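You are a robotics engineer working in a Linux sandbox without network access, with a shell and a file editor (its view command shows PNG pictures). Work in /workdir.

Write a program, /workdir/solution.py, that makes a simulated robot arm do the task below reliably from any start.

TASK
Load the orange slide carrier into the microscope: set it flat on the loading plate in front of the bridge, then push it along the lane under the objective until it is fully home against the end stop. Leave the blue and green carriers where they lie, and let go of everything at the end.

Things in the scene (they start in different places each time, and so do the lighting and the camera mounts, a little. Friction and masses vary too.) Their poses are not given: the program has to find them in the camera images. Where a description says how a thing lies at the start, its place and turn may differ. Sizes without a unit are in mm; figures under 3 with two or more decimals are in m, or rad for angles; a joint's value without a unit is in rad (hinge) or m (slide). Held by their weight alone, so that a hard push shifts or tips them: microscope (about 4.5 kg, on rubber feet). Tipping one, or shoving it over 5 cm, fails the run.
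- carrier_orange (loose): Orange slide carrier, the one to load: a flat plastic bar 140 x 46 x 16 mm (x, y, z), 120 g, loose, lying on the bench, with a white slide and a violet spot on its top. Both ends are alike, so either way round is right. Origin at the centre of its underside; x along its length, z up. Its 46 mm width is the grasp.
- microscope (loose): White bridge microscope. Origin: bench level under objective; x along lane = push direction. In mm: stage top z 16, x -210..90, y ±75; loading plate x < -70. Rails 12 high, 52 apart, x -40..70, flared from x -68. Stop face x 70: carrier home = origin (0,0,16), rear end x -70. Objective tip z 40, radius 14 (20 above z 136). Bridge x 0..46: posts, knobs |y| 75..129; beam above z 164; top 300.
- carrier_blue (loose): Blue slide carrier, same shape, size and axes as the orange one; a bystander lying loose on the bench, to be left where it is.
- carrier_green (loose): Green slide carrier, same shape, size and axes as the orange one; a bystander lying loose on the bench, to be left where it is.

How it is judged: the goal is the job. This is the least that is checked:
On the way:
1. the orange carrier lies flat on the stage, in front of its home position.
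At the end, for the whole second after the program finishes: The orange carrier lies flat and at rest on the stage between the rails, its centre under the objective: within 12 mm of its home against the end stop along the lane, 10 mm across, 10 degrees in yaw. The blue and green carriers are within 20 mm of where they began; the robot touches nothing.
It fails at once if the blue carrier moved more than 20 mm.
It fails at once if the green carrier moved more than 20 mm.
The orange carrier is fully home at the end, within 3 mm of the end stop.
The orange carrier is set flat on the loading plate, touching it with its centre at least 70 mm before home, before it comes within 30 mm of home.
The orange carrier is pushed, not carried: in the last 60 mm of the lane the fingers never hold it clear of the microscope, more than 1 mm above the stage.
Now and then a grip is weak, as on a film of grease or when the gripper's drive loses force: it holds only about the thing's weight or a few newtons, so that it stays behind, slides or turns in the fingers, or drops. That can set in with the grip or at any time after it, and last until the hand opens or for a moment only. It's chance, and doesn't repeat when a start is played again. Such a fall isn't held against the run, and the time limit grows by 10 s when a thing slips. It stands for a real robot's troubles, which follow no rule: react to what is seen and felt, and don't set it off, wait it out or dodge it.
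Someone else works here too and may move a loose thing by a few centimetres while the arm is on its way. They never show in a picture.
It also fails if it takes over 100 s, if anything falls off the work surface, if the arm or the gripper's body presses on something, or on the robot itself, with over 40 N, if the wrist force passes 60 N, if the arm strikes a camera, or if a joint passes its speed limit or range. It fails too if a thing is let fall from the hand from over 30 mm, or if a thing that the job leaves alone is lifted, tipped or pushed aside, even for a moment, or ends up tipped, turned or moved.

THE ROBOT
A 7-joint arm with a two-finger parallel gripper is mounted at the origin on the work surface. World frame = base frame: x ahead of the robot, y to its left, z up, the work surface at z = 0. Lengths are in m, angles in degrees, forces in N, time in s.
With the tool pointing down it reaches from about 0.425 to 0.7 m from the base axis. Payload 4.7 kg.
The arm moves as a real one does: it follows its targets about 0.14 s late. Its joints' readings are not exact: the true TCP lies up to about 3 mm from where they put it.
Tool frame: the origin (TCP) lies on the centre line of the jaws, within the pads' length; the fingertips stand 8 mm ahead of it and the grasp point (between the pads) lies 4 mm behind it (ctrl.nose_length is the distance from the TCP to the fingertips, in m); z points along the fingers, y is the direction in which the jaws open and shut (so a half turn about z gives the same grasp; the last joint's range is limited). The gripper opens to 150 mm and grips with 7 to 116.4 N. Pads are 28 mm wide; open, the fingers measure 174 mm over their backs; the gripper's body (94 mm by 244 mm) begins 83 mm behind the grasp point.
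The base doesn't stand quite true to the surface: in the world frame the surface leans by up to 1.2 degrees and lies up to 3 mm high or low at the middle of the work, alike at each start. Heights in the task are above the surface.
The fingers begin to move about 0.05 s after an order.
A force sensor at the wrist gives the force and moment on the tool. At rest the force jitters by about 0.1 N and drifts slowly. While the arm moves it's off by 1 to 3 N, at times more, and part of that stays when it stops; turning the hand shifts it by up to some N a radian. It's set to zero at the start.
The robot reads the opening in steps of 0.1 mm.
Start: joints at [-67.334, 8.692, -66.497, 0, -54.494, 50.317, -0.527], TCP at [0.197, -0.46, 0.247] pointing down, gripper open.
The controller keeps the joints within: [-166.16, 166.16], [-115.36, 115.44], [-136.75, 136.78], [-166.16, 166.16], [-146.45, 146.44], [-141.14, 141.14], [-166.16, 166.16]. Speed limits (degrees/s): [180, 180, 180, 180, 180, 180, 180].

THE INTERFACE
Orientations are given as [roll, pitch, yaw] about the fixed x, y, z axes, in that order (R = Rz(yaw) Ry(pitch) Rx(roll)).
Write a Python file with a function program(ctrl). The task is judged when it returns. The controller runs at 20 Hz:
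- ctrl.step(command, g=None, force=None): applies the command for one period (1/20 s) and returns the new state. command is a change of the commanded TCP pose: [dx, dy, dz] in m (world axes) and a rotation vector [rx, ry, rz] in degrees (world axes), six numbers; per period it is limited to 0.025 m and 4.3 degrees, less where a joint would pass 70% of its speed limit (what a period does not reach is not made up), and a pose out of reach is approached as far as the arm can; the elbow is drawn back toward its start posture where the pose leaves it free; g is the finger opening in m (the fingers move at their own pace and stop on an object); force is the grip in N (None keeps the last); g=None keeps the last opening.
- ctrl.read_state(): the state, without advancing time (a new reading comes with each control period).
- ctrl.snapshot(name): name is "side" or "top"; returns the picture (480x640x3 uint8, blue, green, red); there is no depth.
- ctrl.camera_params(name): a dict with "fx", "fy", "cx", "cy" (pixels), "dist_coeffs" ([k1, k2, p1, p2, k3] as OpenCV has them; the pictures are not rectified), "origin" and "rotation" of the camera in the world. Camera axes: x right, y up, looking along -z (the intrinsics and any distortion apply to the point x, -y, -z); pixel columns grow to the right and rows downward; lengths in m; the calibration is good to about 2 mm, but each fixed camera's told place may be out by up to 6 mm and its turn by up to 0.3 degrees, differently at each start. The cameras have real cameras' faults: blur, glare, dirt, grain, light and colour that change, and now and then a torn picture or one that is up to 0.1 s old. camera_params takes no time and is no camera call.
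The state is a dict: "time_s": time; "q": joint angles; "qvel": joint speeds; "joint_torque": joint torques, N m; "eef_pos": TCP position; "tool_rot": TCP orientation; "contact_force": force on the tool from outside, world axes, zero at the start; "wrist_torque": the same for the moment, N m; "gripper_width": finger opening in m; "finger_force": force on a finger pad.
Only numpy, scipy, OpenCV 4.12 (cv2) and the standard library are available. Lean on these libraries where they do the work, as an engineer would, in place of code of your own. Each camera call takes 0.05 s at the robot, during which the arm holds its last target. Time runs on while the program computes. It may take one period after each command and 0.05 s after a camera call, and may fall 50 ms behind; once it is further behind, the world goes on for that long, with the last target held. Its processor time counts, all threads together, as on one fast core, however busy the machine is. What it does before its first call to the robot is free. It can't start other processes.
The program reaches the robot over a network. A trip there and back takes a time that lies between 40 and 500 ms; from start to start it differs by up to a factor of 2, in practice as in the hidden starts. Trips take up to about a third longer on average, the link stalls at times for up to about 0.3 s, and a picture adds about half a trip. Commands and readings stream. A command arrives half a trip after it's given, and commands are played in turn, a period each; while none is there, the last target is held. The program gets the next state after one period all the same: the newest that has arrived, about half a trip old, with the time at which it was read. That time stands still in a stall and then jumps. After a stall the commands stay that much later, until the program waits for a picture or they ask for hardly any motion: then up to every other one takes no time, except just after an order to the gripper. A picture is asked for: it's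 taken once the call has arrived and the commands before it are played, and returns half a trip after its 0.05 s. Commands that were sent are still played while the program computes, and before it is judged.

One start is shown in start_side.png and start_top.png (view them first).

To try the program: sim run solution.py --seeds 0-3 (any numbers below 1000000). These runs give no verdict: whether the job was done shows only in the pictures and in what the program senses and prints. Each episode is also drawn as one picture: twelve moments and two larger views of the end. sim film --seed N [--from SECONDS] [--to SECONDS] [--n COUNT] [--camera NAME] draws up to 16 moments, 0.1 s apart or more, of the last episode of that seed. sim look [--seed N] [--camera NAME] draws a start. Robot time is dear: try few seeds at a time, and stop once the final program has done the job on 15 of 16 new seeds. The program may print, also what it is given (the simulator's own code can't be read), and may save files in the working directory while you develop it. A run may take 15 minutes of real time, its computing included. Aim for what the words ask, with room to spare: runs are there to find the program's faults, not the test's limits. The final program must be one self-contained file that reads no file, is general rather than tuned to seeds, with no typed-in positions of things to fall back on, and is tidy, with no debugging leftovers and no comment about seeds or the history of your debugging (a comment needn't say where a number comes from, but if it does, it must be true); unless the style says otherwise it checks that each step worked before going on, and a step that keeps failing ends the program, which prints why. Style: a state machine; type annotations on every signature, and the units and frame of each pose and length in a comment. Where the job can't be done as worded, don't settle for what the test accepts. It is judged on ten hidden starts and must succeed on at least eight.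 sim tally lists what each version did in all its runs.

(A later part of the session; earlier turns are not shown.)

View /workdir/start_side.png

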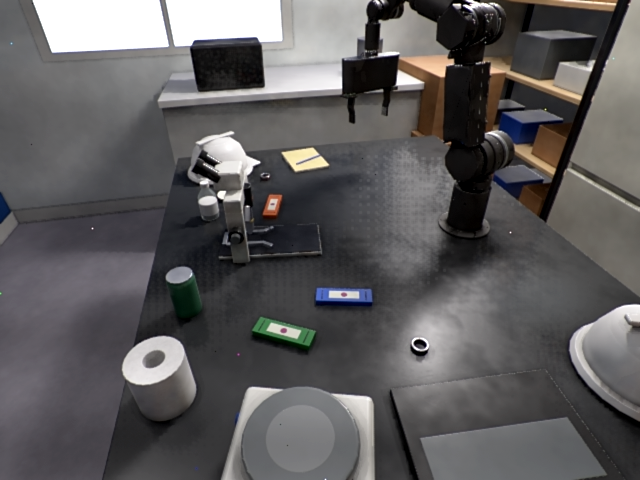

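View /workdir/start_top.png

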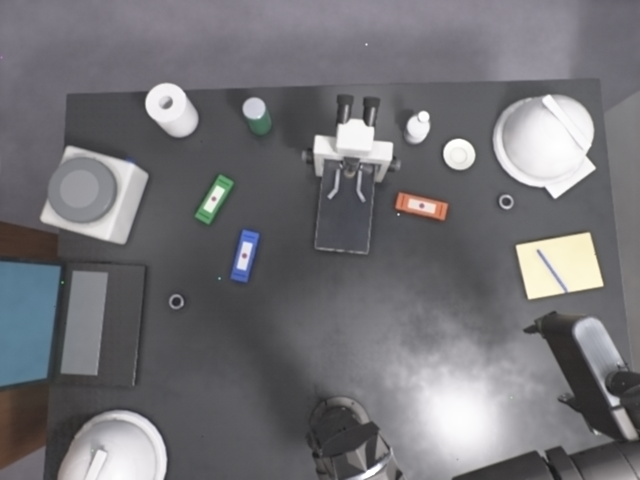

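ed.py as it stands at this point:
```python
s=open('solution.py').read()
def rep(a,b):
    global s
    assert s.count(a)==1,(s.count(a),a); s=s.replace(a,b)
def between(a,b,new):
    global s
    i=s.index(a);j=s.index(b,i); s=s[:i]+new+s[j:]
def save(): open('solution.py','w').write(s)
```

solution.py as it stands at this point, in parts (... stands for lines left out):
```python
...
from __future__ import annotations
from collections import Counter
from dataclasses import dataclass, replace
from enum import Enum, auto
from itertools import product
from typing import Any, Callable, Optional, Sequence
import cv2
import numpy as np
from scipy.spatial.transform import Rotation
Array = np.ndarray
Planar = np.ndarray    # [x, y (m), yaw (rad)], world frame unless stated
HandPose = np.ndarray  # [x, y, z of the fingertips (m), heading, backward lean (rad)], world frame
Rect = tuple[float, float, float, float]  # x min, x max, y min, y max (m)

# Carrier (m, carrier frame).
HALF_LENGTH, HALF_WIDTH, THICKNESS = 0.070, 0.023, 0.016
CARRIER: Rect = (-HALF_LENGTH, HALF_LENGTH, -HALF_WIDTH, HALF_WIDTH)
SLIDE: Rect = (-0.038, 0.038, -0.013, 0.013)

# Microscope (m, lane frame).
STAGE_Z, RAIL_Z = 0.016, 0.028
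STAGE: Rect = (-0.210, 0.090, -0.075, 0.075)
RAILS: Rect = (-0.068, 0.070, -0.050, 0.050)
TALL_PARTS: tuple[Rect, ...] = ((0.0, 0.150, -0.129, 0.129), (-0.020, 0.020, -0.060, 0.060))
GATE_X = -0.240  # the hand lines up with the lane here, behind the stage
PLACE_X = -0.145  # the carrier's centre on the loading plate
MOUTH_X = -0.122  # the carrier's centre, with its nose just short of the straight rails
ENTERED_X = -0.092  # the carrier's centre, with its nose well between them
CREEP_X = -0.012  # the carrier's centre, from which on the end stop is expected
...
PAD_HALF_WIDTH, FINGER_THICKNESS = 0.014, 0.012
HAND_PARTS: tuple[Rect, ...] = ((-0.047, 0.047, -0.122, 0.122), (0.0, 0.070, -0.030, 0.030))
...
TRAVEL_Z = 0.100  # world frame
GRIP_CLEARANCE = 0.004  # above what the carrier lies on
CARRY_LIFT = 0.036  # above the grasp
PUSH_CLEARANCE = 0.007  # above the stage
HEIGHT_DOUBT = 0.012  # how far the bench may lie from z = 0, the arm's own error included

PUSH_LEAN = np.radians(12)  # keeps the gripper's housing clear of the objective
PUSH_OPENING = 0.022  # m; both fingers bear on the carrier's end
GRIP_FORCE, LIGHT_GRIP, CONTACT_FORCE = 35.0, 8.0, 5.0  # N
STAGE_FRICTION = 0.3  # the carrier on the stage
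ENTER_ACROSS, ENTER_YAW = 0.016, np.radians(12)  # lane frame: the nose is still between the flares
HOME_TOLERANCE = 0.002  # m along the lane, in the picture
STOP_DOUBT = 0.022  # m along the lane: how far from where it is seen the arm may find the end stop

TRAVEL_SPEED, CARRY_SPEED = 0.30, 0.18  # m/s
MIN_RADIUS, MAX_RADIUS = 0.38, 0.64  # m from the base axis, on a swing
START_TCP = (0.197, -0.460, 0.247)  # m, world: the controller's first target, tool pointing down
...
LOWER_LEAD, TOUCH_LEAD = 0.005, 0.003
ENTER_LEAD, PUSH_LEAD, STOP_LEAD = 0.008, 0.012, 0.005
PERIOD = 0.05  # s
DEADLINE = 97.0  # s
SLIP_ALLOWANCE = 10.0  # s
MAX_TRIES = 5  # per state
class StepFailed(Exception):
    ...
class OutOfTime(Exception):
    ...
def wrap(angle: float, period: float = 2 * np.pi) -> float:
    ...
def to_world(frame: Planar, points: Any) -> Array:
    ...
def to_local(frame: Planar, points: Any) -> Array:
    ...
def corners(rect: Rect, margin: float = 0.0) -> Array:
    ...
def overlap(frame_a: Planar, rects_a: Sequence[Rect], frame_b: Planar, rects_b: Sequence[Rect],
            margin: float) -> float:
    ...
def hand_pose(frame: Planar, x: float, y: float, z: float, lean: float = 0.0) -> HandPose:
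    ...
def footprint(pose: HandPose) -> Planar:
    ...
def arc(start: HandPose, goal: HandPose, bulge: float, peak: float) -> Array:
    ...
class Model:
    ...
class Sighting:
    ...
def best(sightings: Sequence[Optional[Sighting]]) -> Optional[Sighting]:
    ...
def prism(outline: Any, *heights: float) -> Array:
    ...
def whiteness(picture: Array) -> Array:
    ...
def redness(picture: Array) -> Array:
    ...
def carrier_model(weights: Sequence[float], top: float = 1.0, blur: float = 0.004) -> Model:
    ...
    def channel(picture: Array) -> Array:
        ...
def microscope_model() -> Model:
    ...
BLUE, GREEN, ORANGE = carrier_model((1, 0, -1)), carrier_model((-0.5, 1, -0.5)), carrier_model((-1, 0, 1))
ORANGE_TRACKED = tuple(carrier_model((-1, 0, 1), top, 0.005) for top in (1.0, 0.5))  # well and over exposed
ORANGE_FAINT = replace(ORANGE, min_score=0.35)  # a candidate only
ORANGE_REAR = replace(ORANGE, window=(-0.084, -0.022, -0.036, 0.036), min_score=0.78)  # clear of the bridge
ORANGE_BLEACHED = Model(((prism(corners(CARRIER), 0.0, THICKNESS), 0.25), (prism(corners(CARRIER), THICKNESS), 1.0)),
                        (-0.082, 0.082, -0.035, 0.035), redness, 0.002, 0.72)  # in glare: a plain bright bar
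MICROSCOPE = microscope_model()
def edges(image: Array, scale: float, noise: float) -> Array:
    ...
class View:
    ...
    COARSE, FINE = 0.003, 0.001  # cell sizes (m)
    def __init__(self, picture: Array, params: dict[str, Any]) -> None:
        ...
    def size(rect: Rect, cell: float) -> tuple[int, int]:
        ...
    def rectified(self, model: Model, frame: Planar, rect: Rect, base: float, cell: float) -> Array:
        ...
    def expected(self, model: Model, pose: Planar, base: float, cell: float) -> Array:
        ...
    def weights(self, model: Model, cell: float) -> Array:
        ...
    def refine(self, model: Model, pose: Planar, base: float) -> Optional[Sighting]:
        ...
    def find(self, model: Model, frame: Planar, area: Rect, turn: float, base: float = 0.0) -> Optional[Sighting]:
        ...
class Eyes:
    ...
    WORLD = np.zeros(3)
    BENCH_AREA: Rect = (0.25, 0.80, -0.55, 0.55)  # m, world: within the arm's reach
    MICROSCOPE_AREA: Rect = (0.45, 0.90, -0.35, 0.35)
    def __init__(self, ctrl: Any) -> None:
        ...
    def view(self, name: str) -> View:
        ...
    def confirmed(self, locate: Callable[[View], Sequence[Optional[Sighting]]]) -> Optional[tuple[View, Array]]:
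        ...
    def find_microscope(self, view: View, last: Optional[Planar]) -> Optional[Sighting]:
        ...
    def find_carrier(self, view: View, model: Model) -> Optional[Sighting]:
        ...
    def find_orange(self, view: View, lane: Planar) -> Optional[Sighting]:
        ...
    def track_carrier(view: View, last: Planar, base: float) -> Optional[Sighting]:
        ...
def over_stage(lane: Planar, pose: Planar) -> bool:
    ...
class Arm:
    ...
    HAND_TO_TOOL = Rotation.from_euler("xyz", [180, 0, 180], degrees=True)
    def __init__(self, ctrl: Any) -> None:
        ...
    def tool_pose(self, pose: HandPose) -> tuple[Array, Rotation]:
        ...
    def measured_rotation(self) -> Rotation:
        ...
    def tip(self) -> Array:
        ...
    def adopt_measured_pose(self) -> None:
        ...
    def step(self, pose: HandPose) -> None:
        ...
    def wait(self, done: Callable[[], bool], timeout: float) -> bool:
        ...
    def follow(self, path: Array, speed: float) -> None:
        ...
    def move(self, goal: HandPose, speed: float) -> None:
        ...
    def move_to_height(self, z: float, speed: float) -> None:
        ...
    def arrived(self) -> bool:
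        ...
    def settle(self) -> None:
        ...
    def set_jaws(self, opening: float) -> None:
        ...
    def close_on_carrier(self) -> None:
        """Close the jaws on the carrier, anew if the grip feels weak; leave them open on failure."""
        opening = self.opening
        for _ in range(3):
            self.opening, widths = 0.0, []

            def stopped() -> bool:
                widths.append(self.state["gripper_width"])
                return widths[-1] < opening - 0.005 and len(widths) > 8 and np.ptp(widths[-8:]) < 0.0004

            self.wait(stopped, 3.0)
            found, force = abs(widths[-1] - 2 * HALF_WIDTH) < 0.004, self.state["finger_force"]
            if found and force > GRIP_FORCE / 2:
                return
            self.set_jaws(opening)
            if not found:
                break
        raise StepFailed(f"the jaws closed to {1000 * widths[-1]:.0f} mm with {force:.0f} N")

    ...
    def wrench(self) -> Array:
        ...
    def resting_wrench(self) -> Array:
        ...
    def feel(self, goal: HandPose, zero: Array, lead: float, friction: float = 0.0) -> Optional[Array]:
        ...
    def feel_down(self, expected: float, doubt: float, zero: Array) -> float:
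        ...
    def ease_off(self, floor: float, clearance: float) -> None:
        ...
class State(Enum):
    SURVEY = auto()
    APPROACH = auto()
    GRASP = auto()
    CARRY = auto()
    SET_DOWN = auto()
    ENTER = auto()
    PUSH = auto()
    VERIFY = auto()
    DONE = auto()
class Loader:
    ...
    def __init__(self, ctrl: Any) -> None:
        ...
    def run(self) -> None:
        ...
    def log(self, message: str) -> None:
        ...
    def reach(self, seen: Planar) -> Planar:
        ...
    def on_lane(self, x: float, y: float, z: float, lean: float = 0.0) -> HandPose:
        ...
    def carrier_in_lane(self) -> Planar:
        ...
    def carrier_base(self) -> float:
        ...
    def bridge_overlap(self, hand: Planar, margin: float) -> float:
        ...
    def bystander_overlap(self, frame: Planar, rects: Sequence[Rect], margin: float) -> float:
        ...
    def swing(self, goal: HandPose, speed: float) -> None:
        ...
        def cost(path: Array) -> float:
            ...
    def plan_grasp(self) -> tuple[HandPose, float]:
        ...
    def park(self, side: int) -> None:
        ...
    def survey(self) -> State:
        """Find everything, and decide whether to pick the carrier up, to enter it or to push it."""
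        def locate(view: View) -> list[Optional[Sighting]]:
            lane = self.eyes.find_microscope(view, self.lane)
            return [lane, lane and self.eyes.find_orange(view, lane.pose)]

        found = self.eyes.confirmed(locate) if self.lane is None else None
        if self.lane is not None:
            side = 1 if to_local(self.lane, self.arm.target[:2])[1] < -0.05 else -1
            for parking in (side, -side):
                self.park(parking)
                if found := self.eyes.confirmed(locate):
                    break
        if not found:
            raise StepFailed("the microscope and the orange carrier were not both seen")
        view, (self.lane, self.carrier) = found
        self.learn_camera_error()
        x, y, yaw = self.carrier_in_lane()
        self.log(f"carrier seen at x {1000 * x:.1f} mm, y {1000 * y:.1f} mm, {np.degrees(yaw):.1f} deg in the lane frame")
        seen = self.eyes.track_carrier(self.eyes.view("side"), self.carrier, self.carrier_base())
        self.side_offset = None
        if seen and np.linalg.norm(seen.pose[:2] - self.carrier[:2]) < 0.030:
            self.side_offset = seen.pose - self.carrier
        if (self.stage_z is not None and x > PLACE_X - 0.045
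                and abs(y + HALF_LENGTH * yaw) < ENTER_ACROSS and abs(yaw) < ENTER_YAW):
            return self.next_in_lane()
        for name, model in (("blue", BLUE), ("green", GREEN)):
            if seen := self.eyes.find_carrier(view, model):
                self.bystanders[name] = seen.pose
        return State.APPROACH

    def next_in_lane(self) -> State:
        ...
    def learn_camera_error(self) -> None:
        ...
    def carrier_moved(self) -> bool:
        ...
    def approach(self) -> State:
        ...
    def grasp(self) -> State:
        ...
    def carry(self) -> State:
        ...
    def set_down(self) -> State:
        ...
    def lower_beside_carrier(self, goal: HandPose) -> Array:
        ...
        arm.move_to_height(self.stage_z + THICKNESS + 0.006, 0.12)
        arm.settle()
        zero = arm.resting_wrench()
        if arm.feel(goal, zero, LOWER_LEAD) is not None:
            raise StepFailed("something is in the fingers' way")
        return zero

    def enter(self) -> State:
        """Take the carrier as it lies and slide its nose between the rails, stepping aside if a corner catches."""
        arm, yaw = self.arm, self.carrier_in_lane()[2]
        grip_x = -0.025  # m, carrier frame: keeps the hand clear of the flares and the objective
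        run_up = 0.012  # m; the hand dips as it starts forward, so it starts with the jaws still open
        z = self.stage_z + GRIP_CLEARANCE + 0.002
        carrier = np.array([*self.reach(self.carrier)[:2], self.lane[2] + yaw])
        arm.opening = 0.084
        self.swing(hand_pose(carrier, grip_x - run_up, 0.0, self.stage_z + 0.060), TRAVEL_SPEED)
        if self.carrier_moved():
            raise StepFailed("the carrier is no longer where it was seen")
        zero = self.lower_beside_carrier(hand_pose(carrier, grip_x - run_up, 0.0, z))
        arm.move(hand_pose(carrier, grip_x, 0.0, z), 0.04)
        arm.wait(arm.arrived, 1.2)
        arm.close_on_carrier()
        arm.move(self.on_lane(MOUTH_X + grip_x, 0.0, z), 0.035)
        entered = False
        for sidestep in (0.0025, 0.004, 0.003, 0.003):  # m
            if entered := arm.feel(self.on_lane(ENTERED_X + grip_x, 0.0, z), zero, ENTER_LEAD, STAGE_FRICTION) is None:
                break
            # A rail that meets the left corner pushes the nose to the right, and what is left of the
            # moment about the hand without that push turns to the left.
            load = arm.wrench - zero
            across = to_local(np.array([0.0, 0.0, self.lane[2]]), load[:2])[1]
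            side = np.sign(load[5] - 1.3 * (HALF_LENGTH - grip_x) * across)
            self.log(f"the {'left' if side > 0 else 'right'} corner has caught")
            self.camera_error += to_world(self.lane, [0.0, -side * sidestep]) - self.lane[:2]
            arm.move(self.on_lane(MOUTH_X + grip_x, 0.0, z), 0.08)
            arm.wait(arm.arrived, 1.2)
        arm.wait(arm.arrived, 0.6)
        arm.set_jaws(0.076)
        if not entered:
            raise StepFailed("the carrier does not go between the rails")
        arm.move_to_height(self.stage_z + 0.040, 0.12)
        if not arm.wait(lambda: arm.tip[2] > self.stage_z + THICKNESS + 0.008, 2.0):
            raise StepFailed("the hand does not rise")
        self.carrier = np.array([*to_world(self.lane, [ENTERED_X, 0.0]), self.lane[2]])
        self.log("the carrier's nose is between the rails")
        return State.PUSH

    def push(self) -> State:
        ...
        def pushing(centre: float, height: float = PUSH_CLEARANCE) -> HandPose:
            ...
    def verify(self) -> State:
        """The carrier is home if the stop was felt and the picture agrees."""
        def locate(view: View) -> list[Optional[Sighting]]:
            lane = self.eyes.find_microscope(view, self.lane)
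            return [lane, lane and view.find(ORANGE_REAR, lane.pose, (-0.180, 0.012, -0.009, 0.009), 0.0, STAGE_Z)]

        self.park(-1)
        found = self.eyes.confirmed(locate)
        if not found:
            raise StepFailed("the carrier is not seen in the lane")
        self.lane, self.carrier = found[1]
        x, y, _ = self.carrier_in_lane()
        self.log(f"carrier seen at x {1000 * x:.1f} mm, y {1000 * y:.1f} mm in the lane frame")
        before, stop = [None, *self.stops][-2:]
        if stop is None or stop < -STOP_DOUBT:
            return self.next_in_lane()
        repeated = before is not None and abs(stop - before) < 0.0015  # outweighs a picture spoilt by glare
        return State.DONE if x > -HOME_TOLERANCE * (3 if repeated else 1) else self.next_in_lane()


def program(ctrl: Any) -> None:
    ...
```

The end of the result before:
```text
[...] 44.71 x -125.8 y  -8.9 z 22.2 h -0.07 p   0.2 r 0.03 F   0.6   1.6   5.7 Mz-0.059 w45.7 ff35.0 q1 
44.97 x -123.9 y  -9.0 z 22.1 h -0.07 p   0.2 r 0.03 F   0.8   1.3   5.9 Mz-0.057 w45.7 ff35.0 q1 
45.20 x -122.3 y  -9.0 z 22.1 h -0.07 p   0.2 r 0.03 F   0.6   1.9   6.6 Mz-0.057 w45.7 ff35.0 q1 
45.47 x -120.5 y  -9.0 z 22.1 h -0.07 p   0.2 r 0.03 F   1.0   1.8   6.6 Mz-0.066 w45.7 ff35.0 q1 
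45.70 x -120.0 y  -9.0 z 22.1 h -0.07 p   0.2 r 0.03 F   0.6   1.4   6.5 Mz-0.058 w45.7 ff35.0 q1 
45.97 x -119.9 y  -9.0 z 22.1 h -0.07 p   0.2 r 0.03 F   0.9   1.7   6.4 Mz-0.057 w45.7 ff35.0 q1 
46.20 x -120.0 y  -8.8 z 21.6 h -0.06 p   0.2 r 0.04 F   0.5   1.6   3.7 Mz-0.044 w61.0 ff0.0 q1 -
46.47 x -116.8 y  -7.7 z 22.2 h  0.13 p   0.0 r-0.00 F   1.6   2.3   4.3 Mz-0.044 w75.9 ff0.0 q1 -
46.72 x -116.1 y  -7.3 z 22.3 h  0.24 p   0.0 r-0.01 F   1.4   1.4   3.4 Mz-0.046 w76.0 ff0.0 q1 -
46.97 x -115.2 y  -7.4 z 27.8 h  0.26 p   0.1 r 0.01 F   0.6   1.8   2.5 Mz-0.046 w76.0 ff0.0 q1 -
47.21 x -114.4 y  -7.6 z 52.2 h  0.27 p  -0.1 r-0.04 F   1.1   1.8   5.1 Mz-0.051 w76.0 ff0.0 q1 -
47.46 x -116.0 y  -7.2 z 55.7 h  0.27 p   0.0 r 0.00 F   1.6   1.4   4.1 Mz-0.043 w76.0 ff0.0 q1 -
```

```bash
cd /workdir; cat > e7.py <<'E'
from ed import *
between("        entered = False\n","        arm.wait(arm.arrived, 0.6)",'''        entered = False
        for sidestep in (0.0025, 0.004, 0.003, 0.003):  # m
            entered = arm.feel(self.on_lane(ENTERED_X + GRIP_X, 0.0, z), zero, ENTER_LEAD, STAGE_FRICTION) is None
            if entered:
                break
            side = self.caught_side(arm.wrench - zero)
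            self.log(f"the {'left' if side > 0 else 'right'} corner has caught")
            self.camera_error += to_world(self.lane, [0.0, -side * sidestep]) - self.lane[:2]
            arm.move(self.on_lane(MOUTH_X + GRIP_X, 0.0, z), 0.08)
            arm.wait(arm.arrived, 1.2)
''')
rep("        grip_x = -0.025  # m, carrier frame: keeps the hand clear of the flares and the objective\n","")
import ed
ed.s=ed.s.replace("grip_x","GRIP_X")
rep("SLIDE: Rect = (-0.038, 0.038, -0.013, 0.013)\n","SLIDE: Rect = (-0.038, 0.038, -0.013, 0.013)\nGRIP_X = -0.025  # where the jaws hold it to enter the rails, clear of the flares and the objective\n")
rep("    def enter(self)",'''    def caught_side(self, load: Array) -> float:
        """Which front corner of the gripped carrier a rail holds back: left (+1) or right (-1).
        On the left, the flare pushes the hand to the right and the joint behind it turns it to the left."""
        force = to_local(np.array([0.0, 0.0, self.lane[2]]), load[:2])[1]  # N, across the lane
        deflection = to_local(self.reach(self.lane), self.arm.tip[:2])[1]  # m, across the lane
        return float(np.sign(load[5] - (HALF_LENGTH - GRIP_X) * (force + SIDE_STIFFNESS * deflection)))

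    def enter(self)''')
rep("On the left, the flare pushes the hand to the right and the joint behind it turns it to the left.","A rail on the left pushes the hand to the right, and its hold on the corner turns it to the left.")
rep("STAGE_FRICTION = 0.3","SIDE_STIFFNESS = 1000.0  # N/m: weighs the hand's sideways deflection against the sideways force\nSTAGE_FRICTION = 0.3")
between("        def locate(view: View) -> list[Optional[Sighting]]:\n            lane = self.eyes.find_microscope(view, self.lane)\n            return [lane, lane and self.eyes.find_orange","        if not found:\n            raise StepFailed(\"the microscope",'''        def locate(view: View) -> list[Optional[Sighting]]:
            lane = self.eyes.find_microscope(view, self.lane)
            if lane is None:
                return [None]
            self.lane = lane.pose
            return [lane, self.eyes.find_orange(view, lane.pose)]

        if self.lane is None:
            found = self.eyes.confirmed(locate)
        else:
            side = 1 if to_local(self.lane, self.arm.target[:2])[1] < -0.05 else -1  # away from a dropped carrier
            for parking in (side, -side):
                self.park(parking)
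                if found := self.eyes.confirmed(locate):
                    break
''')
save()
E
python3 e7.py; cat solution.py; awk 'length>120{print FNR": "length}' solution.py; python3 -m pyflakes solution.py
```

```text
"""Load the orange slide carrier into the microscope.

State machine: SURVEY -> APPROACH -> GRASP -> CARRY -> SET_DOWN -> SURVEY -> ENTER -> PUSH -> VERIFY.
The cameras' error is more than the rails' play. So the carrier is set down first and seen against
the microscope in one picture; the jaws then slide its nose between the rails by feel, and the
fingers push it home from behind.
A step that fails goes back to SURVEY; one that keeps failing ends the program with the reason.

Units are m, rad, N and s unless a comment says otherwise. Frames:
  world    the robot's base frame.
  lane     the microscope's frame: origin at bench level under the objective, x the push direction.
  carrier  origin at the centre of the underside, x along the length.
  hand     origin midway between the fingertips, x towards the housing on the gripper's face,
           y along the jaws' travel, z up.
"""
from __future__ import annotations

from collections import Counter
from dataclasses import dataclass, replace
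from enum import Enum, auto
from itertools import product
from typing import Any, Callable, Optional, Sequence

import cv2
import numpy as np
from scipy.spatial.transform import Rotation

Array = np.ndarray
Planar = np.ndarray    # [x, y (m), yaw (rad)], world frame unless stated
HandPose = np.ndarray  # [x, y, z of the fingertips (m), heading, backward lean (rad)], world frame
Rect = tuple[float, float, float, float]  # x min, x max, y min, y max (m)

# Carrier (m, carrier frame).
HALF_LENGTH, HALF_WIDTH, THICKNESS = 0.070, 0.023, 0.016
CARRIER: Rect = (-HALF_LENGTH, HALF_LENGTH, -HALF_WIDTH, HALF_WIDTH)
SLIDE: Rect = (-0.038, 0.038, -0.013, 0.013)
GRIP_X = -0.025  # where the jaws hold it to enter the rails, clear of the flares and the objective

# Microscope (m, lane frame).
STAGE_Z, RAIL_Z = 0.016, 0.028
STAGE: Rect = (-0.210, 0.090, -0.075, 0.075)
RAILS: Rect = (-0.068, 0.070, -0.050, 0.050)
TALL_PARTS: tuple[Rect, ...] = ((0.0, 0.150, -0.129, 0.129), (-0.020, 0.020, -0.060, 0.060))
GATE_X = -0.240  # the hand lines up with the lane here, behind the stage
PLACE_X = -0.145  # the carrier's centre on the loading plate
MOUTH_X = -0.122  # the carrier's centre, with its nose just short of the straight rails
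ENTERED_X = -0.092  # the carrier's centre, with its nose well between them
CREEP_X = -0.012  # the carrier's centre, from which on the end stop is expected

# Hand (m, hand frame).
PAD_HALF_WIDTH, FINGER_THICKNESS = 0.014, 0.012
HAND_PARTS: tuple[Rect, ...] = ((-0.047, 0.047, -0.122, 0.122), (0.0, 0.070, -0.030, 0.030))

# Fingertip heights (m).
TRAVEL_Z = 0.100  # world frame
GRIP_CLEARANCE = 0.004  # above what the carrier lies on
CARRY_LIFT = 0.036  # above the grasp
PUSH_CLEARANCE = 0.007  # above the stage
HEIGHT_DOUBT = 0.012  # how far the bench may lie from z = 0, the arm's own error included

PUSH_LEAN = np.radians(12)  # keeps the gripper's housing clear of the objective
PUSH_OPENING = 0.022  # m; both fingers bear on the carrier's end
GRIP_FORCE, LIGHT_GRIP, CONTACT_FORCE = 35.0, 8.0, 5.0  # N
SIDE_STIFFNESS = 1000.0  # N/m: weighs the hand's sideways deflection against the sideways force
STAGE_FRICTION = 0.3  # the carrier on the stage
ENTER_ACROSS, ENTER_YAW = 0.016, np.radians(12)  # lane frame: the nose is still between the flares
HOME_TOLERANCE = 0.002  # m along the lane, in the picture
STOP_DOUBT = 0.022  # m along the lane: how far from where it is seen the arm may find the end stop

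TRAVEL_SPEED, CARRY_SPEED = 0.30, 0.18  # m/s
MIN_RADIUS, MAX_RADIUS = 0.38, 0.64  # m from the base axis, on a swing
START_TCP = (0.197, -0.460, 0.247)  # m, world: the controller's first target, tool pointing down

# How far (m) the target may run ahead of the hand while it feels its way; sets speed and force.
LOWER_LEAD, TOUCH_LEAD = 0.005, 0.003
ENTER_LEAD, PUSH_LEAD, STOP_LEAD = 0.008, 0.012, 0.005

PERIOD = 0.05  # s
DEADLINE = 97.0  # s
SLIP_ALLOWANCE = 10.0  # s
MAX_TRIES = 5  # per state


class StepFailed(Exception):
    """A step did not work; it may be tried again after a new look."""


class OutOfTime(Exception):
    """The time allowed is used up."""


# ------------------------------------------------------------------------------------ geometry

def wrap(angle: float, period: float = 2 * np.pi) -> float:
    """The equivalent of an angle (rad) that is nearest to zero."""
    return (angle + period / 2) % period - period / 2


def to_world(frame: Planar, points: Any) -> Array:
    """Points (..., 2) given in a frame (m) -> world (m)."""
    cos, sin = np.cos(frame[2]), np.sin(frame[2])
    return np.asarray(points) @ np.array([[cos, sin], [-sin, cos]]) + frame[:2]


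def to_local(frame: Planar, points: Any) -> Array:
    """World points (..., 2) (m) -> a frame (m)."""
    return to_world(np.array([0.0, 0.0, -frame[2]]), np.asarray(points) - frame[:2])


def corners(rect: Rect, margin: float = 0.0) -> Array:
    """The corners (4, 2) of a rectangle grown by a margin (m), in the rectangle's frame."""
    x0, x1, y0, y1 = rect[0] - margin, rect[1] + margin, rect[2] - margin, rect[3] + margin
    return np.array([[x0, y0], [x1, y0], [x1, y1], [x0, y1]])


def overlap(frame_a: Planar, rects_a: Sequence[Rect], frame_b: Planar, rects_b: Sequence[Rect],
            margin: float) -> float:
    """The area (mm^2) that two things share seen from above, the second grown by a margin (m)."""
    shapes_a = np.float32(1000 * to_world(frame_a, [corners(rect) for rect in rects_a]))
    shapes_b = np.float32(1000 * to_world(frame_b, [corners(rect, margin) for rect in rects_b]))
    return sum(cv2.intersectConvexConvex(a, b)[0] for a, b in product(shapes_a, shapes_b))


def hand_pose(frame: Planar, x: float, y: float, z: float, lean: float = 0.0) -> HandPose:
    """The hand at (x, y) of a frame and at world height z (m), heading along the frame's x."""
    return np.array([*to_world(frame, [x, y]), z, frame[2], lean])


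def footprint(pose: HandPose) -> Planar:
    """The hand frame seen from above."""
    return pose[[0, 1, 3]]


def arc(start: HandPose, goal: HandPose, bulge: float, peak: float) -> Array:
    """Hand poses on a swing about the base; its radius differs by bulge (m) at the share peak of the way."""
    share = np.linspace(0.0, 1.0, 21)
    path = start + np.outer(share, goal - start)
    ends = np.array([start, goal])
    radii = np.hypot(ends[:, 0], ends[:, 1])
    radius = np.interp(share, [0, 1], radii) + bulge * np.sin(np.interp(share, [0, peak, 1], [0, np.pi / 2, np.pi]))
    radius = np.clip(radius, min(MIN_RADIUS, *radii), max(MAX_RADIUS, *radii))
    azimuth = np.interp(share, [0, 1], np.arctan2(ends[:, 1], ends[:, 0]))
    path[:, 0], path[:, 1] = radius * np.cos(azimuth), radius * np.sin(azimuth)
    return path


# -------------------------------------------------------------------------------------- vision

@dataclass(frozen=True)
class Model:
    """How a thing looks: convex parts, painted in turn, and the area that is compared."""
    parts: tuple[tuple[Array, float], ...]  # vertices (n, 3) in the thing's frame (m); shade 0..1
    window: Rect  # the thing's frame, on the plane at the height of THICKNESS
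    channel: Callable[[Array], Array]  # BGR picture -> image in which shade 1 is bright
    blur: float  # m; how blurred that channel is
    min_score: float  # the least correlation that counts as a sighting
    blind: Optional[Rect] = None  # part of the window that other things may cover


@dataclass(frozen=True)
class Sighting:
    pose: Planar
    score: float  # correlation with the model


def best(sightings: Sequence[Optional[Sighting]]) -> Optional[Sighting]:
    return max(filter(None, sightings), key=lambda sighting: sighting.score, default=None)


def prism(outline: Any, *heights: float) -> Array:
    """Vertices (n, 3) of an outline (m) repeated at the given heights (m)."""
    return np.array([[x, y, z] for z in heights for x, y in outline])


def whiteness(picture: Array) -> Array:
    """A channel in which white is bright and every strong colour is dark."""
    return np.minimum(np.minimum(picture[..., 0], picture[..., 1]), picture[..., 2])


def redness(picture: Array) -> Array:
    """A channel in which orange and white are equally bright."""
    return np.ascontiguousarray(picture[..., 2])


def carrier_model(weights: Sequence[float], top: float = 1.0, blur: float = 0.004) -> Model:
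    """A bar with a white slide. The weights of blue, green and red bring out the bar's colour;
    top is the shade of its top face against its sides; blur in m."""
    def channel(picture: Array) -> Array:
        return np.maximum(picture @ np.float32(weights), 0.0)

    parts = ((prism(corners(CARRIER), 0.0, THICKNESS), 1.0), (prism(corners(CARRIER), THICKNESS), top),
             (prism(corners(SLIDE), THICKNESS), 0.0))
    return Model(parts, (-0.090, 0.090, -0.050, 0.050), channel, blur, 0.65)


def microscope_model() -> Model:
    """The white base that rims the dark stage, and the flared rails, up to the bridge."""
    parts = [(prism(corners(STAGE), 0.002, STAGE_Z - 0.001), 1.0),
             (prism(corners(STAGE, -0.002), STAGE_Z), 0.0)]
    straight = np.array([[-0.040, 0.026], [0.070, 0.026], [0.070, 0.034], [-0.040, 0.034]])
    flare = np.array([[-0.040, 0.026], [-0.037, 0.034], [-0.064, 0.049], [-0.068, 0.042]])
    for outline, side in product((straight, flare), (1, -1)):
        parts.append((prism(outline * [1, side], RAIL_Z), 1.0))
    return Model(tuple(parts), (-0.226, -0.016, -0.090, 0.090), whiteness, 0.002, 0.5, (-0.226, -0.080, -0.050, 0.050))


BLUE, GREEN, ORANGE = carrier_model((1, 0, -1)), carrier_model((-0.5, 1, -0.5)), carrier_model((-1, 0, 1))
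ORANGE_TRACKED = tuple(carrier_model((-1, 0, 1), top, 0.005) for top in (1.0, 0.5))  # well and over exposed
ORANGE_FAINT = replace(ORANGE, min_score=0.35)  # a candidate only
ORANGE_REAR = replace(ORANGE, window=(-0.084, -0.022, -0.036, 0.036), min_score=0.78)  # clear of the bridge
ORANGE_BLEACHED = Model(((prism(corners(CARRIER), 0.0, THICKNESS), 0.25), (prism(corners(CARRIER), THICKNESS), 1.0)),
                        (-0.082, 0.082, -0.035, 0.035), redness, 0.002, 0.72)  # in glare: a plain bright bar
MICROSCOPE = microscope_model()


def edges(image: Array, scale: float, noise: float) -> Array:
    """Band-pass an image at a scale (cells), and even out all contrast above the noise level."""
    band = cv2.GaussianBlur(image, (0, 0), 0.8 * scale) - cv2.GaussianBlur(image, (0, 0), 2.5 * scale)
    return band / np.sqrt(cv2.GaussianBlur(band * band, (0, 0), 4 * scale) + noise ** 2)


class View:
    """One picture, in which things that lie flat are found by matching on a level plane."""

    COARSE, FINE = 0.003, 0.001  # cell sizes (m)

    def __init__(self, picture: Array, params: dict[str, Any]) -> None:
        self.picture = picture.astype(np.float32)
        self.origin = np.asarray(params["origin"], float)  # m, world
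        self.rotation = Rotation.from_euler("xyz", params["rotation"], degrees=True).as_matrix()
        self.matrix = np.array([[params["fx"], 0, params["cx"]], [0, params["fy"], params["cy"]], [0, 0, 1]])
        self.distortion = np.asarray(params["dist_coeffs"], float)

    @staticmethod
    def size(rect: Rect, cell: float) -> tuple[int, int]:
        """Columns and rows of a grid that has its first cell at a rectangle's least corner (m)."""
        return round((rect[1] - rect[0]) / cell) + 1, round((rect[3] - rect[2]) / cell) + 1

    def rectified(self, model: Model, frame: Planar, rect: Rect, base: float, cell: float) -> Array:
        """Edges over a rectangle of a frame, for a thing that stands at world height base (m)."""
        first, along, across = to_world(frame, np.array([[0, 0], [cell, 0], [0, cell]]) + rect[::2])
        plane = np.array([[*(along - first), 0], [*(across - first), 0], [*first, base + THICKNESS]]).T
        plane[:, 2] -= self.origin
        to_ray = np.diag([1.0, -1.0, -1.0]) @ self.rotation.T @ plane
        maps = cv2.initUndistortRectifyMap(self.matrix, self.distortion, np.linalg.inv(to_ray), np.eye(3),
                                           self.size(rect, cell), cv2.CV_32FC1)
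        image = cv2.remap(model.channel(self.picture), *maps, cv2.INTER_LINEAR, borderMode=cv2.BORDER_REPLICATE)
        return edges(image, model.blur / cell, 4.0)

    def expected(self, model: Model, pose: Planar, base: float, cell: float) -> Array:
        """The edges that the model's window would show with the thing at a pose and height (m)."""
        eye = np.array([*to_local(pose, self.origin[:2]), self.origin[2] - base])
        columns, rows = self.size(model.window, cell)
        split = round(cell / 0.0005)
        canvas = np.zeros((rows * split, columns * split), np.float32)
        for vertices, shade in model.parts:
            rays = vertices - eye
            flat = eye[:2] + rays[:, :2] * (THICKNESS - eye[2]) / rays[:, 2:]
            cells = ((flat - model.window[::2]) / cell + 0.5) * split - 0.5
            cv2.fillConvexPoly(canvas, cv2.convexHull(np.int32(np.round(cells * 16))), shade, shift=4)
        image = cv2.resize(canvas, (columns, rows), interpolation=cv2.INTER_AREA)
        return edges(cv2.GaussianBlur(image, (0, 0), model.blur / cell), model.blur / cell, 0.05)

    def weights(self, model: Model, cell: float) -> Array:
        """One over the model's window, fading to zero in its blind part."""
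        weights = np.ones(self.size(model.window, cell)[::-1], np.float32)
        if model.blind is not None:
            cv2.fillConvexPoly(weights, np.int32((corners(model.blind) - model.window[::2]) / cell), 0.0)
        return cv2.GaussianBlur(weights, (0, 0), 0.003 / cell)

    def refine(self, model: Model, pose: Planar, base: float) -> Optional[Sighting]:
        """Fit the model from a rough pose, for a thing that stands at world height base (m)."""
        least, weights = np.array(model.window[::2]), self.weights(model, self.FINE)
        for _ in range(2):
            try:
                score, warp = cv2.findTransformECC(
                    weights * self.expected(model, pose, base, self.FINE),
                    weights * self.rectified(model, pose, model.window, base, self.FINE),
                    np.eye(2, 3, dtype=np.float32), cv2.MOTION_EUCLIDEAN,
                    (cv2.TERM_CRITERIA_COUNT | cv2.TERM_CRITERIA_EPS, 15, 1e-4), None, 1)
            except cv2.error:
                return None
            shift = least + warp[:, 2] * self.FINE - warp[:, :2] @ least
            pose = np.array([*to_world(pose, shift), pose[2] + np.arctan2(warp[1, 0], warp[0, 0])])
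        return Sighting(pose, score) if score >= model.min_score else None

    def find(self, model: Model, frame: Planar, area: Rect, turn: float, base: float = 0.0) -> Optional[Sighting]:
        """Search for a thing with its origin in an area (m) of a frame, turned from the frame by
        up to turn (rad), and standing at world height base (m)."""
        cell = self.COARSE
< truncated lines 291-614 >
...p(self, hand: Planar, margin: float) -> float:
        return overlap(hand, HAND_PARTS, self.reach(self.lane), TALL_PARTS, margin)

    def bystander_overlap(self, frame: Planar, rects: Sequence[Rect], margin: float) -> float:
        return sum(overlap(frame, rects, self.reach(pose), [CARRIER], margin) for pose in self.bystanders.values())

    def swing(self, goal: HandPose, speed: float) -> None:
        """Swing to a pose on the arc that best clears the bridge and keeps a load away from the rest."""
        load = [tuple(np.add(CARRIER, [self.grasp_x, self.grasp_x, 0, 0]))]

        def cost(path: Array) -> float:
            total = 2000 * np.linalg.norm(np.diff(path[:, :2], axis=0), axis=1).sum()
            for hand in map(footprint, path):
                total += 100 * self.bridge_overlap(hand, 0.025)
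                if self.arm.carrying:
                    total += 10 * overlap(hand, load, self.reach(self.lane), [RAILS, *TALL_PARTS], 0.015)
                    total += self.bystander_overlap(hand, load, 0.010) / 10
            return total

        shapes = [(0.0, 0.5), *product((-0.16, -0.10, -0.05, 0.06, 0.12), (0.25, 0.5, 0.75))]
        path = min((arc(self.arm.target, goal, *shape) for shape in shapes), key=cost)
        if any(self.bridge_overlap(hand, 0.005) for hand in map(footprint, path)):
            raise StepFailed("no way past the bridge")
        self.arm.follow(path, speed)

    def plan_grasp(self) -> tuple[HandPose, float]:
        """The hover pose and the opening (m) for the grasp with the most room around it."""
        carrier, lane = self.reach(self.carrier), self.reach(self.lane)
        nearest = lane[2] + wrap(carrier[2] - lane[2], np.pi)
        azimuth = np.arctan2(carrier[1], carrier[0])
        options = []
        for heading, shift, opening in product((nearest, nearest - np.copysign(np.pi, nearest)),
                                               np.arange(-0.045, 0.046, 0.015), (0.090, 0.078, 0.068)):
            pose = hand_pose(np.array([*carrier[:2], heading]), shift, 0.0, TRAVEL_Z)
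            hand = footprint(pose)
            if abs(heading - azimuth) > np.radians(150) or self.bridge_overlap(hand, 0.010):
                continue
            back = opening / 2 + FINGER_THICKNESS
            fingers = [(-PAD_HALF_WIDTH, PAD_HALF_WIDTH, -back, back)]
            ledge = RAILS if over_stage(lane, carrier) else STAGE
            cost = (10 * self.bystander_overlap(hand, fingers, 0.012) + 2 * overlap(hand, fingers, lane, [ledge], 0.008)
                    + self.bridge_overlap(hand, 0.025) + 2000 * abs(shift) - 2000 * opening
                    + 50 * abs(heading - lane[2]))
            options.append((cost, pose, opening, shift))
        if not options:
            raise StepFailed("the bridge leaves no room to grasp the carrier")
        _, pose, opening, shift = min(options, key=lambda option: option[0])
        self.grasp_x = -shift
        return pose, opening

    def park(self, side: int) -> None:
        """Lift the empty hand and take the arm out of the top camera's view of the stage,
        to the robot's left (+1) or right (-1)."""
        self.arm.move_to_height(max(TRAVEL_Z, self.arm.target[2]), 0.2)
        plate = to_world(self.lane, [PLACE_X, 0.0])
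        azimuth = np.arctan2(plate[1], plate[0]) + side * np.radians(30)
        self.swing(hand_pose(np.array([0.0, 0.0, azimuth]), 0.44, 0.0, TRAVEL_Z), TRAVEL_SPEED)
        self.arm.wait(lambda: np.linalg.norm(self.arm.tip - self.arm.target[:3]) < 0.03, 1.0)

    # States

    def survey(self) -> State:
        """Find everything, and decide whether to pick the carrier up, to enter it or to push it."""
        def locate(view: View) -> list[Optional[Sighting]]:
            lane = self.eyes.find_microscope(view, self.lane)
            if lane is None:
                return [None]
            self.lane = lane.pose
            return [lane, self.eyes.find_orange(view, lane.pose)]

        if self.lane is None:
            found = self.eyes.confirmed(locate)
        else:
            side = 1 if to_local(self.lane, self.arm.target[:2])[1] < -0.05 else -1  # away from a dropped carrier
            for parking in (side, -side):
                self.park(parking)
                if found := self.eyes.confirmed(locate):
                    break
        if not found:
            raise StepFailed("the microscope and the orange carrier were not both seen")
        view, (self.lane, self.carrier) = found
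        self.learn_camera_error()
        x, y, yaw = self.carrier_in_lane()
        self.log(f"carrier seen at x {1000 * x:.1f} mm, y {1000 * y:.1f} mm, {np.degrees(yaw):.1f} deg in the lane frame")
        seen = self.eyes.track_carrier(self.eyes.view("side"), self.carrier, self.carrier_base())
        self.side_offset = None
        if seen and np.linalg.norm(seen.pose[:2] - self.carrier[:2]) < 0.030:
            self.side_offset = seen.pose - self.carrier
        if (self.stage_z is not None and x > PLACE_X - 0.045
                and abs(y + HALF_LENGTH * yaw) < ENTER_ACROSS and abs(yaw) < ENTER_YAW):
            return self.next_in_lane()
        for name, model in (("blue", BLUE), ("green", GREEN)):
            if seen := self.eyes.find_carrier(view, model):
                self.bystanders[name] = seen.pose
        return State.APPROACH

    def next_in_lane(self) -> State:
        """What to do with a carrier that lies on the lane short of home."""
        return State.PUSH if self.carrier_in_lane()[0] > ENTERED_X - 0.008 else State.ENTER

    def learn_camera_error(self) -> None:
        """The jaws centred the carrier, so where it is now seen gives the camera's error across them."""
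        hand, self.released_at = self.released_at, None
        if hand is None:
            return
        along, across = to_local(hand, self.reach(self.carrier)[:2])
        if abs(along) < 0.06 and abs(across) < 0.018 and abs(wrap(hand[2] - self.carrier[2], np.pi)) < np.radians(4):
            self.camera_error += hand[:2] - to_world(hand, [0.0, across])

    def carrier_moved(self) -> bool:
        """Look past the hand at the carrier, and take its new pose if someone has moved it."""
        for name, offset in (("side", self.side_offset), ("top", np.zeros(3))):
            if offset is None:
                continue
            if seen := self.eyes.track_carrier(self.eyes.view(name), self.carrier + offset, self.carrier_base()):
                change = seen.pose - offset - self.carrier
                if np.linalg.norm(change[:2]) < 0.007 and abs(change[2]) < np.radians(7):
                    return False
                self.log(f"the carrier has moved by {1000 * np.linalg.norm(change[:2]):.0f} mm ({name} camera)")
                self.carrier = self.carrier + change
                return True
        self.log("the hand hides the carrier; going by the last look")
        return False

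    def approach(self) -> State:
        """Hover over the carrier with open jaws, following it if it is moved meanwhile."""
        for _ in range(MAX_TRIES):
            pose, self.arm.opening = self.plan_grasp()
            self.swing(pose, TRAVEL_SPEED)
            if not self.carrier_moved():
                return State.GRASP
        raise StepFailed("the carrier is seen in a new place at every look")

    def grasp(self) -> State:
        """Feel for what the carrier lies on, and close just above that."""
        arm, base = self.arm, self.carrier_base()
        known = base > 0 and self.stage_z is not None
        expected, doubt = (self.stage_z, 0.004) if known else (base, HEIGHT_DOUBT)
        arm.move_to_height(expected + doubt + THICKNESS + 0.002, 0.12)
        arm.settle()
        floor = arm.feel_down(expected, doubt, arm.resting_wrench())
        arm.ease_off(floor, GRIP_CLEARANCE)
        arm.close_on_carrier()
        arm.carrying, self.grasp_z = True, arm.tip[2]
        self.log(f"grasped {1000 * (self.grasp_z - floor):.1f} mm above a surface felt at z {1000 * floor:.1f} mm")
        return State.CARRY

    def carry(self) -> State:
        """Bring the carrier, low, over the loading plate; Arm.step watches the grip on the way."""
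        arm, z = self.arm, self.grasp_z + CARRY_LIFT
        arm.move_to_height(z, 0.08)
        self.swing(self.on_lane(GATE_X, 0.0, z), CARRY_SPEED)
        arm.move(self.on_lane(PLACE_X - self.grasp_x, 0.0, z), CARRY_SPEED)
        arm.settle()
        return State.SET_DOWN

    def set_down(self) -> State:
        """Lower the carrier until it bears on the plate, let go, and feel the plate's height."""
        arm = self.arm
        zero = arm.resting_wrench()
        expected = self.grasp_z + STAGE_Z - self.carrier_base()
        landed = arm.feel_down(expected, 0.006, zero)
        if landed > expected + 0.010:  # one end hangs low: a light grip lets the carrier turn flat
            arm.grip = LIGHT_GRIP
            arm.wait(lambda: arm.tip[2] < landed - 0.001, 1.0)
            landed = arm.feel_down(expected, 0.006, zero)
        hand = np.array([*arm.tip[:2], arm.target[3]])
        arm.move_to_height(landed, 0.05)
        arm.set_jaws(0.076)
        self.stage_z = arm.feel_down(landed - GRIP_CLEARANCE, 0.010, zero)
        self.released_at = hand
        self.log(f"set down {1000 * (landed - self.stage_z):.1f} mm above the plate, felt at z {1000 * self.stage_z:.1f} mm")
        return State.SURVEY

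    def lower_beside_carrier(self, goal: HandPose) -> Array:
        """Lower the hand to a pose just above the stage, where nothing should be in the way.
        Returns the resting wrench."""
        arm = self.arm
        arm.move_to_height(self.stage_z + THICKNESS + 0.006, 0.12)
        arm.settle()
        zero = arm.resting_wrench()
        if arm.feel(goal, zero, LOWER_LEAD) is not None:
            raise StepFailed("something is in the fingers' way")
        return zero

    def caught_side(self, load: Array) -> float:
        """Which front corner of the gripped carrier a rail holds back: left (+1) or right (-1).
        A rail on the left pushes the hand to the right, and its hold on the corner turns it to the left."""
        force = to_local(np.array([0.0, 0.0, self.lane[2]]), load[:2])[1]  # N, across the lane
        deflection = to_local(self.reach(self.lane), self.arm.tip[:2])[1]  # m, across the lane
        return float(np.sign(load[5] - (HALF_LENGTH - GRIP_X) * (force + SIDE_STIFFNESS * deflection)))

    def enter(self) -> State:
        """Take the carrier as it lies and slide its nose between the rails, stepping aside if a corner catches."""
        arm, yaw = self.arm, self.carrier_in_lane()[2]
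        run_up = 0.012  # m; the hand dips as it starts forward, so it starts with the jaws still open
        z = self.stage_z + GRIP_CLEARANCE + 0.002
        carrier = np.array([*self.reach(self.carrier)[:2], self.lane[2] + yaw])
        arm.opening = 0.084
        self.swing(hand_pose(carrier, GRIP_X - run_up, 0.0, self.stage_z + 0.060), TRAVEL_SPEED)
        if self.carrier_moved():
            raise StepFailed("the carrier is no longer where it was seen")
        zero = self.lower_beside_carrier(hand_pose(carrier, GRIP_X - run_up, 0.0, z))
        arm.move(hand_pose(carrier, GRIP_X, 0.0, z), 0.04)
        arm.wait(arm.arrived, 1.2)
        arm.close_on_carrier()
        arm.move(self.on_lane(MOUTH_X + GRIP_X, 0.0, z), 0.035)
        entered = False
        for sidestep in (0.0025, 0.004, 0.003, 0.003):  # m
            entered = arm.feel(self.on_lane(ENTERED_X + GRIP_X, 0.0, z), zero, ENTER_LEAD, STAGE_FRICTION) is None
            if entered:
                break
            side = self.caught_side(arm.wrench - zero)
            self.log(f"the {'left' if side > 0 else 'right'} corner has caught")
            self.camera_error += to_world(self.lane, [0.0, -side * sidestep]) - self.lane[:2]
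            arm.move(self.on_lane(MOUTH_X + GRIP_X, 0.0, z), 0.08)
            arm.wait(arm.arrived, 1.2)
        arm.wait(arm.arrived, 0.6)
        arm.set_jaws(0.076)
        if not entered:
            raise StepFailed("the carrier does not go between the rails")
        arm.move_to_height(self.stage_z + 0.040, 0.12)
        if not arm.wait(lambda: arm.tip[2] > self.stage_z + THICKNESS + 0.008, 2.0):
            raise StepFailed("the hand does not rise")
        self.carrier = np.array([*to_world(self.lane, [ENTERED_X, 0.0]), self.lane[2]])
        self.log("the carrier's nose is between the rails")
        return State.PUSH

    def push(self) -> State:
        """Push the carrier's rear end with both fingers until the end stop is felt."""
        arm, x = self.arm, self.carrier_in_lane()[0]
        behind = HALF_LENGTH + PAD_HALF_WIDTH  # m from the carrier's centre to the fingertips' centre

        def pushing(centre: float, height: float = PUSH_CLEARANCE) -> HandPose:
            """The hand behind a carrier centred at an x of the lane, at a height above the stage (m)."""
            return self.on_lane(centre - behind, 0.0, self.stage_z + height, PUSH_LEAN)

        start = min(x, 0.0) - 0.024
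        arm.opening = PUSH_OPENING
        self.swing(pushing(start, 0.040), TRAVEL_SPEED)
        if x < ENTERED_X + 0.010 and self.carrier_moved():
            raise StepFailed("the carrier is no longer where it was seen")
        zero = self.lower_beside_carrier(pushing(start))
        contact = arm.feel(pushing(CREEP_X), zero, PUSH_LEAD)
        if contact is None:
            contact = arm.feel(pushing(STOP_DOUBT), zero, STOP_LEAD)
        end = to_local(self.reach(self.lane), arm.tip[:2])[0] + behind
        arm.move(pushing(end - 0.035), 0.15)
        self.stops.append(None if contact is None else end)
        self.log(f"push ended {1000 * end:+.1f} mm from the expected home, {'without' if contact is None else 'in'} contact")
        return State.VERIFY

    def verify(self) -> State:
        """The carrier is home if the stop was felt and the picture agrees."""
        def locate(view: View) -> list[Optional[Sighting]]:
            lane = self.eyes.find_microscope(view, self.lane)
            return [lane, lane and view.find(ORANGE_REAR, lane.pose, (-0.180, 0.012, -0.009, 0.009), 0.0, STAGE_Z)]

        self.park(-1)
        found = self.eyes.confirmed(locate)
        if not found:
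            raise StepFailed("the carrier is not seen in the lane")
        self.lane, self.carrier = found[1]
        x, y, _ = self.carrier_in_lane()
        self.log(f"carrier seen at x {1000 * x:.1f} mm, y {1000 * y:.1f} mm in the lane frame")
        before, stop = [None, *self.stops][-2:]
        if stop is None or stop < -STOP_DOUBT:
            return self.next_in_lane()
        repeated = before is not None and abs(stop - before) < 0.0015  # outweighs a picture spoilt by glare
        return State.DONE if x > -HOME_TOLERANCE * (3 if repeated else 1) else self.next_in_lane()


def program(ctrl: Any) -> None:
    cv2.setNumThreads(1)
    Loader(ctrl).run()
697: 122
785: 125
863: 125
```

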